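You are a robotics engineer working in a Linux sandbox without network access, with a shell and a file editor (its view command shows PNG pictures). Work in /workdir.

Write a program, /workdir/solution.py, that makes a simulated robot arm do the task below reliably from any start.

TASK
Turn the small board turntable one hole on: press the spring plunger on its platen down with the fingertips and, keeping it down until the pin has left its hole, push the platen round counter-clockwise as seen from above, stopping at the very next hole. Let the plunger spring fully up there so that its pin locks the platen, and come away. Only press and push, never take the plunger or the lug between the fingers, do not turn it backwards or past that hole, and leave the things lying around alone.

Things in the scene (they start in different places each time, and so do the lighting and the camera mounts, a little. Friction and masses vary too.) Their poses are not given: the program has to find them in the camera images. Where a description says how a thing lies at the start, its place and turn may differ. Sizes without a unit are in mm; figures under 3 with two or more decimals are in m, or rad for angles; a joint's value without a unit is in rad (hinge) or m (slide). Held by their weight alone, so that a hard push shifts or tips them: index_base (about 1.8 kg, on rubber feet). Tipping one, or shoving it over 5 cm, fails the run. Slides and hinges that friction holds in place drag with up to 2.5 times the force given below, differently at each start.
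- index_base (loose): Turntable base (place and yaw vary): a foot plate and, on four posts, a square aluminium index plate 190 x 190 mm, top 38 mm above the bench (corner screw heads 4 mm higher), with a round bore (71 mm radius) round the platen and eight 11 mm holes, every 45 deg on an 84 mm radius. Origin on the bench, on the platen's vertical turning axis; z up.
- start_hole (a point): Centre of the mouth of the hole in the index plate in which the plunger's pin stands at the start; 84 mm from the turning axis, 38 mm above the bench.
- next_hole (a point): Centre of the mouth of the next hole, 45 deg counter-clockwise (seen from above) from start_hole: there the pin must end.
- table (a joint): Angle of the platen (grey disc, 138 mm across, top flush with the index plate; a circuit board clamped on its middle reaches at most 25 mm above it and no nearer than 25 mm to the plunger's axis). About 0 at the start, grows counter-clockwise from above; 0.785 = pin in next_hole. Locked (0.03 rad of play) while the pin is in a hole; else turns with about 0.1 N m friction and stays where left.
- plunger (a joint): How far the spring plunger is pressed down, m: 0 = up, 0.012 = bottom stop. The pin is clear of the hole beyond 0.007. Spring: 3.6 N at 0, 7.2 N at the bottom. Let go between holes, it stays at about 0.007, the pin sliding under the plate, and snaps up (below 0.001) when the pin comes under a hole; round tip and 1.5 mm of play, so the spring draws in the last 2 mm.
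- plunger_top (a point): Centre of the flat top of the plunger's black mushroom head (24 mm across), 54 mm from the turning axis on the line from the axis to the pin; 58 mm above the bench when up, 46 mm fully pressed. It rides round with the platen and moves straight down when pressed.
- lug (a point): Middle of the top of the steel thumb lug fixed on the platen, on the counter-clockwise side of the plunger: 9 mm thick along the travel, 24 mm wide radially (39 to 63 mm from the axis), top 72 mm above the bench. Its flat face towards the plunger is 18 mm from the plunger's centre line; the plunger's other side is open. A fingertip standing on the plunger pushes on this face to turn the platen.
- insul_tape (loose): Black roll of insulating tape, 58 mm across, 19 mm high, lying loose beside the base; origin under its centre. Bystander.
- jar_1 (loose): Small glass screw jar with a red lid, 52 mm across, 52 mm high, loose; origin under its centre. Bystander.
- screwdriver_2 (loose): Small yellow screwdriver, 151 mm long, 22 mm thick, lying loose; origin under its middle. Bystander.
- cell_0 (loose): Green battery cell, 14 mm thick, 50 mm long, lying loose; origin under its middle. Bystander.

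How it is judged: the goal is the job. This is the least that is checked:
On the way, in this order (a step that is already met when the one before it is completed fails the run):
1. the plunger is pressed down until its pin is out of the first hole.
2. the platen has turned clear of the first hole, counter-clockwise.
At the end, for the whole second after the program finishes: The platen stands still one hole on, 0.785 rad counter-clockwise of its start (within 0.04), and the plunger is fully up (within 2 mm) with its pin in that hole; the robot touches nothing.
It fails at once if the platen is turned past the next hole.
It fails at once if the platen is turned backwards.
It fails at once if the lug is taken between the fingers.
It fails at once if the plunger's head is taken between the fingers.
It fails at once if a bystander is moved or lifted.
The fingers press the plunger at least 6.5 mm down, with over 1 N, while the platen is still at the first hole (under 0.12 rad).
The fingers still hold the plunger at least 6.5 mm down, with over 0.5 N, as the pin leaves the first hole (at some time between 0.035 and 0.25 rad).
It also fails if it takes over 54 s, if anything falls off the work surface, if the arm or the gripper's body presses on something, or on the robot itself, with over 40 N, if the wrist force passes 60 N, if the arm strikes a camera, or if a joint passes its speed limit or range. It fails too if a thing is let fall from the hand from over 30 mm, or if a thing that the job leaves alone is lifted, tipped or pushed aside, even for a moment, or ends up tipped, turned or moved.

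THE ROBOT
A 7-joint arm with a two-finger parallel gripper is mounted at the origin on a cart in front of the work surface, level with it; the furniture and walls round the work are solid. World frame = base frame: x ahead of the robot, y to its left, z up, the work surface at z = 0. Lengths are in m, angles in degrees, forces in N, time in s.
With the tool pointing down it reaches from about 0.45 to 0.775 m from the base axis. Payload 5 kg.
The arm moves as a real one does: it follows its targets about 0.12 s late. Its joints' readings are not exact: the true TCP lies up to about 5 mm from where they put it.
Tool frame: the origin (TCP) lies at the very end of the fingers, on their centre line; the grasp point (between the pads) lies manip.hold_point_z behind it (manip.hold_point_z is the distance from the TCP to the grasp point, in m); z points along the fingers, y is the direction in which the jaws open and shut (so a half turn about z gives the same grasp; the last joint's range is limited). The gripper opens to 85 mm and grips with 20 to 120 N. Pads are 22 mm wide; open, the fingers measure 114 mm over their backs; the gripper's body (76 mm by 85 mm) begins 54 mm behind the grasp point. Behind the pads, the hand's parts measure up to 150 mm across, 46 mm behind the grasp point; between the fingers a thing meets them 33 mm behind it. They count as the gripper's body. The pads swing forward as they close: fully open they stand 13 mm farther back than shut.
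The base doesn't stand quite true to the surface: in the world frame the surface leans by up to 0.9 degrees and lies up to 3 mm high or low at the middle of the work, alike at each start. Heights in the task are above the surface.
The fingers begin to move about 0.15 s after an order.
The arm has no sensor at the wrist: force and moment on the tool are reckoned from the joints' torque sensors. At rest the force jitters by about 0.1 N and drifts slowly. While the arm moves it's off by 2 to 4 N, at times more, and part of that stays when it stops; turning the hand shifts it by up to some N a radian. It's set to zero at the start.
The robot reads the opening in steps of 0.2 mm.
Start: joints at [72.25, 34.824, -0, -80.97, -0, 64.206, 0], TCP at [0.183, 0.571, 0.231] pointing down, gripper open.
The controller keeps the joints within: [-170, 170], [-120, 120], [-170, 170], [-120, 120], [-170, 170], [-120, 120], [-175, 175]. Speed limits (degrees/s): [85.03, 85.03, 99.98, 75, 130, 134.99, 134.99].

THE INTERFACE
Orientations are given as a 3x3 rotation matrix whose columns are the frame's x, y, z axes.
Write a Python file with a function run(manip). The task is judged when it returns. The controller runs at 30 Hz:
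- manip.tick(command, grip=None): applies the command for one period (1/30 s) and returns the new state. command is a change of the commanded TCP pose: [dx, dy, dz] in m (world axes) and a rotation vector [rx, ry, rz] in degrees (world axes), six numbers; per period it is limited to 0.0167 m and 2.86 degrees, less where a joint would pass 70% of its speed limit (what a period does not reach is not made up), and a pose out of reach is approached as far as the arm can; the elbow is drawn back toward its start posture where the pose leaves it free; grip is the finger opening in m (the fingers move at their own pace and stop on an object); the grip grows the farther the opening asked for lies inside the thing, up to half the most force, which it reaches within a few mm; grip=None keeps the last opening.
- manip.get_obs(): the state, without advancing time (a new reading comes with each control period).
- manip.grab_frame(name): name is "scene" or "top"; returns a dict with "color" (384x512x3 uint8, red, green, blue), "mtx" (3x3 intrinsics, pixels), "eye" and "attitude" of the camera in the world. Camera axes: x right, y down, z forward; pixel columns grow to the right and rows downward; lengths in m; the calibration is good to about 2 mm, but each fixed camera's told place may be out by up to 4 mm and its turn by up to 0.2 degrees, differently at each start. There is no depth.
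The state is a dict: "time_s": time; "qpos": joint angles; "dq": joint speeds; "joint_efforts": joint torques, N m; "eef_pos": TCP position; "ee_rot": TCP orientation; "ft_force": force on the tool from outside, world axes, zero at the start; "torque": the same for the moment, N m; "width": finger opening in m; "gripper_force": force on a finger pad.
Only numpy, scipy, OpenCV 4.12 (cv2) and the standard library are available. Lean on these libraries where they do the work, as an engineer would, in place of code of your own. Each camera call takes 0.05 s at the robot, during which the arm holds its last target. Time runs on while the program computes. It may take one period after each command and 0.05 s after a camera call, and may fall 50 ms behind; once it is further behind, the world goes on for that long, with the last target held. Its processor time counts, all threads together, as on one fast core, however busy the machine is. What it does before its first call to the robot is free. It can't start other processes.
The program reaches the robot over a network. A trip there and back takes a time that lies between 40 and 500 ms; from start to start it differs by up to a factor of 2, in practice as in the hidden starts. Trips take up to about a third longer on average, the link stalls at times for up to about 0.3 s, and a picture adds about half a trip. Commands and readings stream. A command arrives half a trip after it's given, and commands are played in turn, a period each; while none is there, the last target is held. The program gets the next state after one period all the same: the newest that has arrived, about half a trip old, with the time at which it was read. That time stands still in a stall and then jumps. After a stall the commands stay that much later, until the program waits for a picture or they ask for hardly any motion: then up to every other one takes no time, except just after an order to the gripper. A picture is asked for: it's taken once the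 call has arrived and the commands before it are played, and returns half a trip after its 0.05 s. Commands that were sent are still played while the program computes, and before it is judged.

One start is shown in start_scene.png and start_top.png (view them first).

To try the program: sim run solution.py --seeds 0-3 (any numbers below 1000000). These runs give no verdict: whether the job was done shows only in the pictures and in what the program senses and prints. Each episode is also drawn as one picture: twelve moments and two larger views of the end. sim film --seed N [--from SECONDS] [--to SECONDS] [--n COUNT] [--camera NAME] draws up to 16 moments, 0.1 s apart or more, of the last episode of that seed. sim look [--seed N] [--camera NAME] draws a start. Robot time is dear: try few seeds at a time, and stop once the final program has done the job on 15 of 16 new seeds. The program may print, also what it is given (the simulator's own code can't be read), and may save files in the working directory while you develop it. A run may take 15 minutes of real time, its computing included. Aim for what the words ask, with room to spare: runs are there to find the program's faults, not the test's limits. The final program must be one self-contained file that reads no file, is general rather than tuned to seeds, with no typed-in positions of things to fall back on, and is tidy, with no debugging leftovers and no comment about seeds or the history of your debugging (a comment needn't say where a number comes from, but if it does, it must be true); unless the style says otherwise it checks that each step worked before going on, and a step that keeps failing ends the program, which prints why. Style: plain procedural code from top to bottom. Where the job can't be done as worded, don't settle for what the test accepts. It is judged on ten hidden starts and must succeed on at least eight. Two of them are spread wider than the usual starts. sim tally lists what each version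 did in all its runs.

View /workdir/start_scene.png

View /workdir/start_top.png

```bash
cd /workdir; ls -la; sim --help; sim run --help; sim look --help; sim film --help; nproc; python3 -c "import cv2,scipy,numpy;print(cv2.__version__,scipy.__version__,numpy.__version__)"
```

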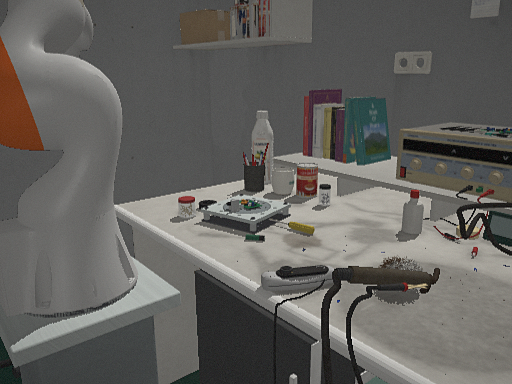

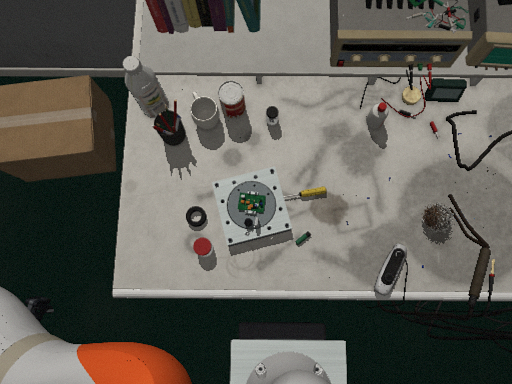

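```text
total 664
drwxr-xr-x  3 agent agent   4096 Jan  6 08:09 .
drwxr-xr-x 23 root  root    4096 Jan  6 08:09 ..
drwxr-xr-x  2 agent agent   4096 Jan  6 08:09 pics
-rw-r--r--  1 agent agent 323260 Jan  1  1970 start_scene.png
-rw-r--r--  1 agent agent 341197 Jan  1  1970 start_top.png
usage: sim [-h] {run,look,film,tally} ...

positional arguments:
  {run,look,film,tally}

options:
  -h, --help            show this help message and exit
usage: sim run [-h] [--seeds SEEDS] [--film] program

positional arguments:
  program

options:
  -h, --help     show this help message and exit
  --seeds SEEDS
  --film
usage: sim look [-h] [--seed SEED] [--camera CAMERA]

options:
  -h, --help       show this help message and exit
  --seed SEED
  --camera CAMERA
usage: sim film [-h] [--seed SEED] [--from START] [--to STOP] [--n N]
                [--camera CAMERA]

options:
  -h, --help       show this help message and exit
  --seed SEED
  --from START
  --to STOP
  --n N
  --camera CAMERA
4
4.12.0 1.16.1 2.3.5
```

```bash
cd /workdir; mkdir -p data; cat > cap.py <<'E'
import numpy as np, pickle, time, os
def run(manip):
    o=manip.get_obs()
    print(o, manip.hold_point_z, [a for a in dir(manip) if not a.startswith('_')])
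    fr={}
    for n in ('top','scene'):
        fr[n]=[manip.grab_frame(n) for i in range(3)]
        print({k:v for k,v in fr[n][0].items() if k!='color'}, manip.get_obs()['time_s'])
    k=len(os.listdir('data'))
    pickle.dump(fr,open('data/c%02d.pkl'%k,'wb'))
E
sim run cap.py --seeds 0-1; ls data pics; sim look --seed 2; sim look --seed 2 --camera top
```

```text
seed 0: ran (2.48 s)
  peaks (forces smoothed over 0.04 s; joint_speed as a share of its limit): {'wrist_N': 0.03, 'joint_speed': 0.0}
  printed:
    {'time_s': 0.0, 'qpos': array([ 7.22486383e+01,  3.48236371e+01,  2.57264227e-03, -8.09698591e+01,
            2.64259871e-06,  6.42020954e+01,  2.53033888e-03]), 'dq': array([-0.16369938, -0.06840702, -0.13462891, -0.021883  ,  0.07147237,
            0.22663696,  0.02163365]), 'joint_efforts': array([-4.64890940e-01, -5.83519156e+01, -6.81706347e-01,  2.38828312e+01,
           -6.74882243e-01,  1.50193514e-03,  1.10926486e-02]), 'eef_pos': array([0.18291168, 0.57145256, 0.23133219]), 'ee_rot': array([[ 3.04893908e-01,  9.52386321e-01, -1.00382091e-06],
           [ 9.52386318e-01, -3.04893907e-01,  8.11094019e-05],
           [ 7.69414260e-05, -2.56857878e-05, -9.99999997e-01]]), 'ft_force': array([0., 0., 0.]), 'torque': array([-0.00178398, -0.00115394, -0.00268339]), 'gripper_force': 0.0, 'width': 0.0854} 0.0187 ['Unreachable', 'get_obs', 'grab_frame', 'hold_point_z', 'tick']
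    {'mtx': array([[470.26786453,   0.        , 268.29590595],
           [  0.        , 470.26786453, 192.69991314],
           [  0.        ,   0.        ,   1.        ]]), 'eye': array([0.27238397, 0.07198929, 1.35833566]), 'attitude': array([[-0.00280186, -0.97796119,  0.20876795],
           [-0.99998025,  0.00391471,  0.00491758],
           [-0.00562647, -0.20875004, -0.97795284]])} 0.55
    {'mtx': array([[435.84573535,   0.        , 259.53933167],
           [  0.        , 435.84573535, 190.26321581],
           [  0.        ,   0.        ,   1.        ]]), 'eye': array([-0.22139142, -0.89174313,  0.40946998]), 'attitude': array([[ 0.7765666 , -0.19918383,  0.59772077],
           [-0.62884615, -0.18678787,  0.7547601 ],
           [-0.03868902, -0.96199589, -0.2703092 ]])} 1.125
seed 1: ran (2.43 s)
  peaks (forces smoothed over 0.04 s; joint_speed as a share of its limit): {'wrist_N': 0.03, 'joint_speed': 0.0}
  printed:
    {'time_s': 0.0, 'qpos': array([ 7.22502596e+01,  3.48251229e+01,  3.11647406e-04, -8.09714728e+01,
            4.60629382e-04,  6.42063838e+01, -6.74205213e-04]), 'dq': array([-0.14025941, -0.00887789,  0.17119106,  0.11678673,  0.0915934 ,
            0.1049652 ,  0.06755683]), 'joint_efforts': array([-4.63276899e-01, -5.83399056e+01, -6.75932706e-01,  2.38971278e+01,
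           -6.64183895e-01,  6.11461316e-03,  1.09046044e-02]), 'eef_pos': array([0.18290282, 0.57141437, 0.23130649]), 'ee_rot': array([[ 3.04847856e-01,  9.52401063e-01, -2.57052821e-05],
           [ 9.52401062e-01, -3.04847856e-01, -4.63725772e-05],
           [-5.20014919e-05, -1.03451572e-05, -9.99999999e-01]]), 'ft_force': array([0., 0., 0.]), 'torque': array([ 0.00264799, -0.00605849,  0.00179246]), 'gripper_force': 0.0, 'width': 0.0854} 0.0187 ['Unreachable', 'get_obs', 'grab_frame', 'hold_point_z', 'tick']
    {'mtx': array([[470.26786453,   0.        , 268.29590595],
           [  0.        , 470.26786453, 192.69991314],
           [  0.        ,   0.        ,   1.        ]]), 'eye': array([0.27461623, 0.06056396, 1.35534792]), 'attitude': array([[-0.01904101, -0.9826287 ,  0.18460301],
           [-0.999816  ,  0.01914286, -0.00123066],
           [-0.00232455, -0.18459248, -0.9828124 ]])} 0.5167
    {'mtx': array([[435.84573535,   0.        , 259.53933167],
           [  0.        , 435.84573535, 190.26321581],
           [  0.        ,   0.        ,   1.        ]]), 'eye': array([-0.20605814, -0.87397412,  0.41408555]), 'attitude': array([[ 0.77681814, -0.18115292,  0.60310628],
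           [-0.62961482, -0.20551324,  0.7492326 ],
           [-0.01177935, -0.96174213, -0.27370298]])} 1.0667
2 run
data:
c00.pkl
c01.pkl

pics:
picture: /workdir/pics/look_1.png
picture: /workdir/pics/look_2.png
```

```bash
cd /workdir; sed -i '/print/d' cap.py; sim run cap.py --seeds 2-11 | grep -c ran; cat > v.py <<'E'
import pickle,cv2,numpy as np,glob
T=[];S=[]
for f in sorted(glob.glob('data/c*.pkl')):
    d=pickle.load(open(f,'rb'))
    T.append(d['top'][0]['color'][100:320,130:400]);S.append(d['scene'][0]['color'][150:300,150:420])
g=lambda L:np.vstack([np.hstack(L[i:i+4]) for i in range(0,12,4)])[...,::-1]
cv2.imwrite('t.png',cv2.resize(g(T),None,fx=1.7,fy=1.7,interpolation=cv2.INTER_CUBIC));cv2.imwrite('s.png',cv2.resize(g(S),None,fx=1.7,fy=1.7,interpolation=cv2.INTER_CUBIC))
E
python3 v.py
```

View /workdir/t.png

View /workdir/s.png

```text
10
```

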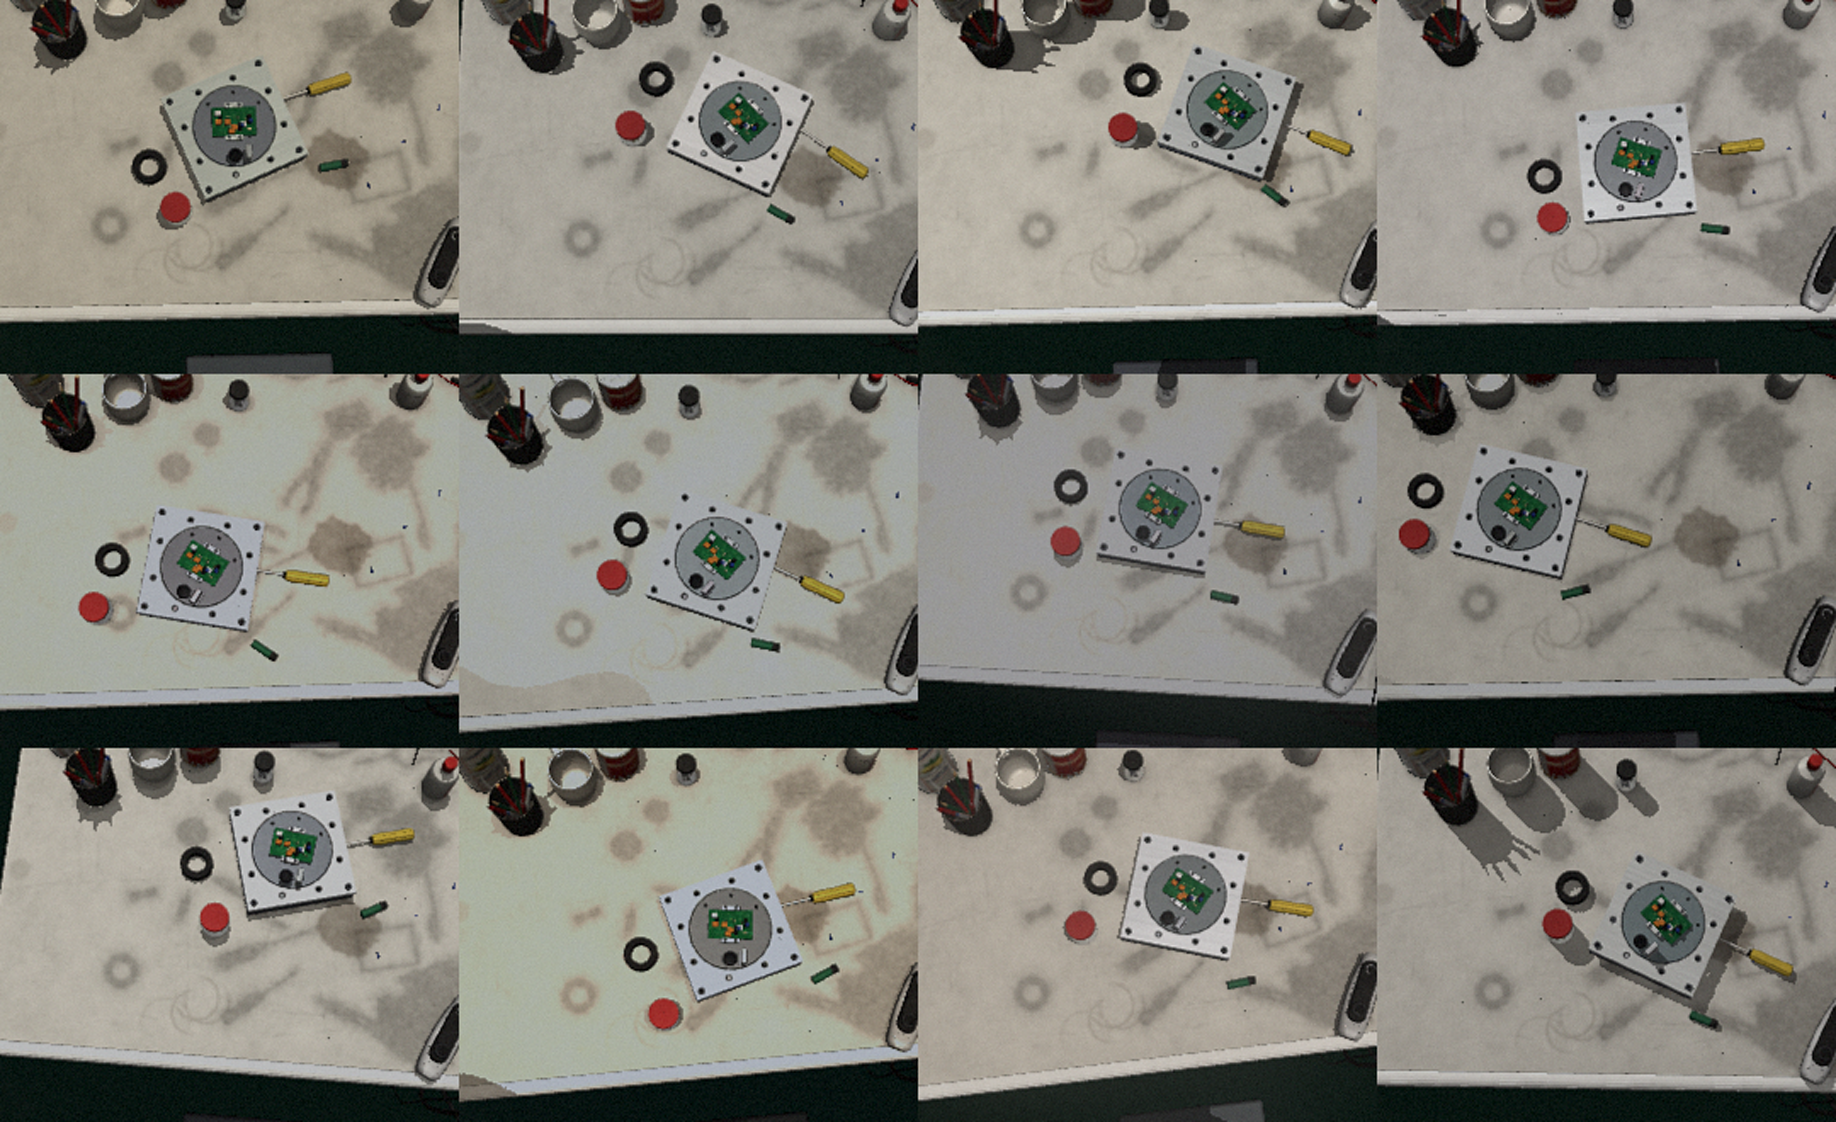

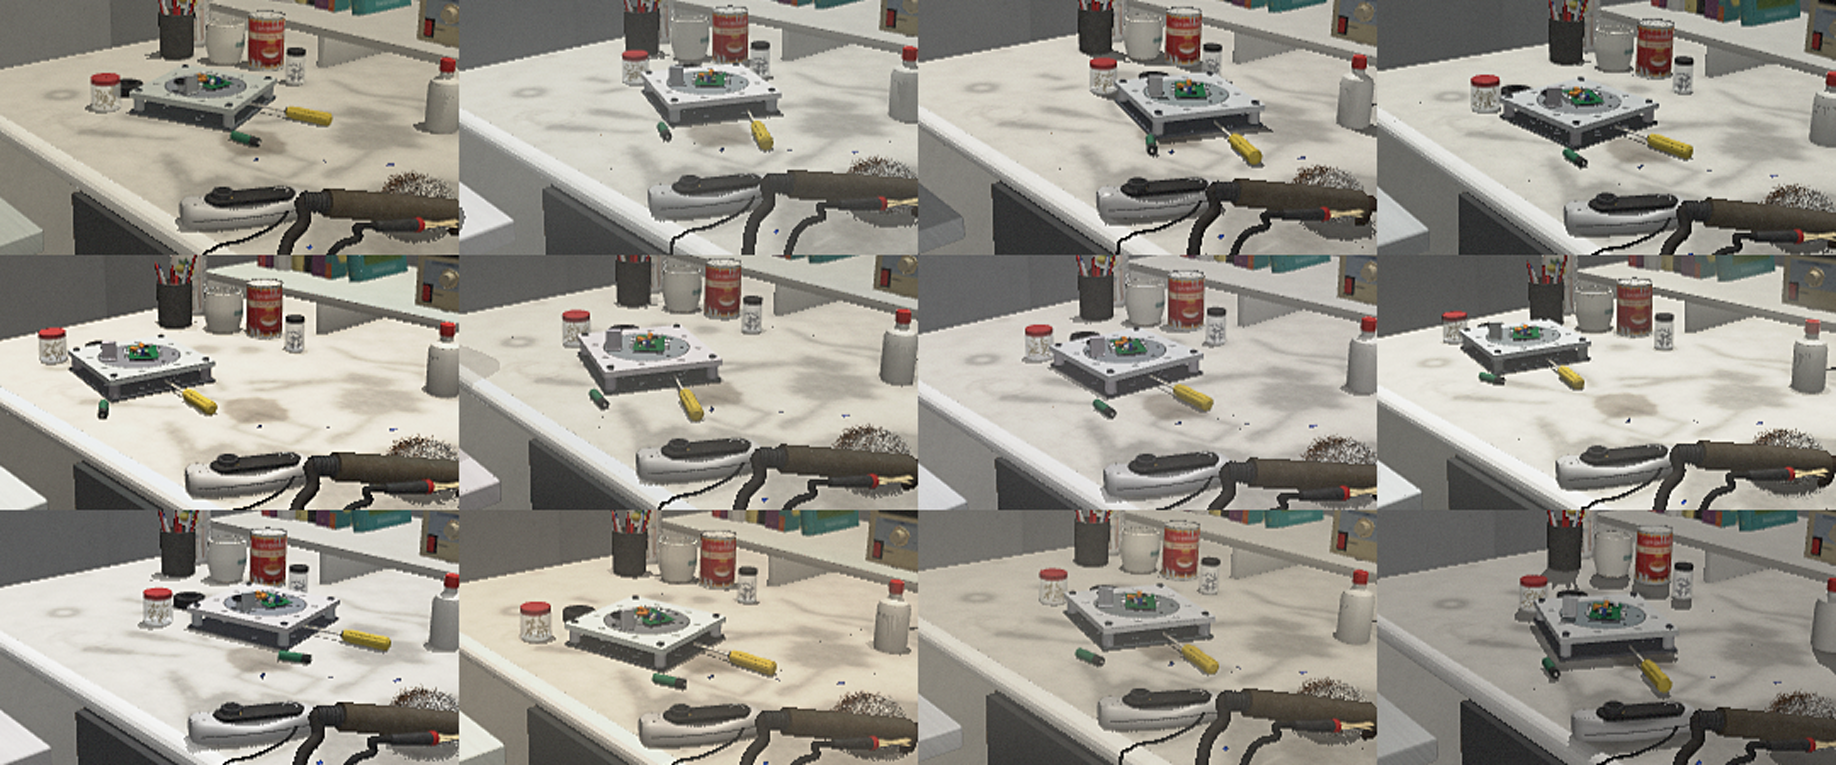

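```bash
cd /workdir; cat > v2.py <<'E'
import pickle,cv2,numpy as np,glob
def proj(f,P):
    c=(P-f['eye'])@f['attitude']; u=c@f['mtx'].T; return u[...,:2]/u[...,2:]
def rect(f,img,c,half,res,z):
    a=np.arange(-half,half+1e-9,res); X,Y=np.meshgrid(c[0]-a,c[1]-a,indexing='ij')
    uv=proj(f,np.dstack([X,Y,np.full_like(X,z)])).astype(np.float32)
    return cv2.remap(img,uv,None,cv2.INTER_CUBIC)
if __name__=='__main__':
  T=[]
  for fn in sorted(glob.glob('data/c*.pkl'))[:6]:
    d=pickle.load(open(fn,'rb'));f=d['top'][0]
    img=np.mean([g['color'] for g in d['top']],0).astype(np.uint8)
    r=rect(f,img,(0.55,0.1),.25,.002,.038).astype(int)
    g=cv2.blur(((r[...,1]-np.maximum(r[...,0],r[...,2]))>25).astype(np.float32),(31,31))
    i,j=np.unravel_index(g.argmax(),g.shape);c=(0.8-i*.002,.35-j*.002);print(c)
    T.append(rect(f,img,c,.14,.0005,.038))
  cv2.imwrite('t.png',np.vstack([np.hstack(T[:3]),np.hstack(T[3:])])[...,::-1])
E
python3 v2.py
```

View /workdir/t.png

```text
(np.float64(0.5920000000000001), np.float64(0.055999999999999994))
(np.float64(0.6220000000000001), np.float64(-0.0040000000000000036))
(np.float64(0.6240000000000001), np.float64(-0.06600000000000006))
(np.float64(0.538), np.float64(0.02999999999999997))
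(np.float64(0.49200000000000005), np.float64(0.12199999999999997))
(np.float64(0.514), np.float64(0.01799999999999996))
```

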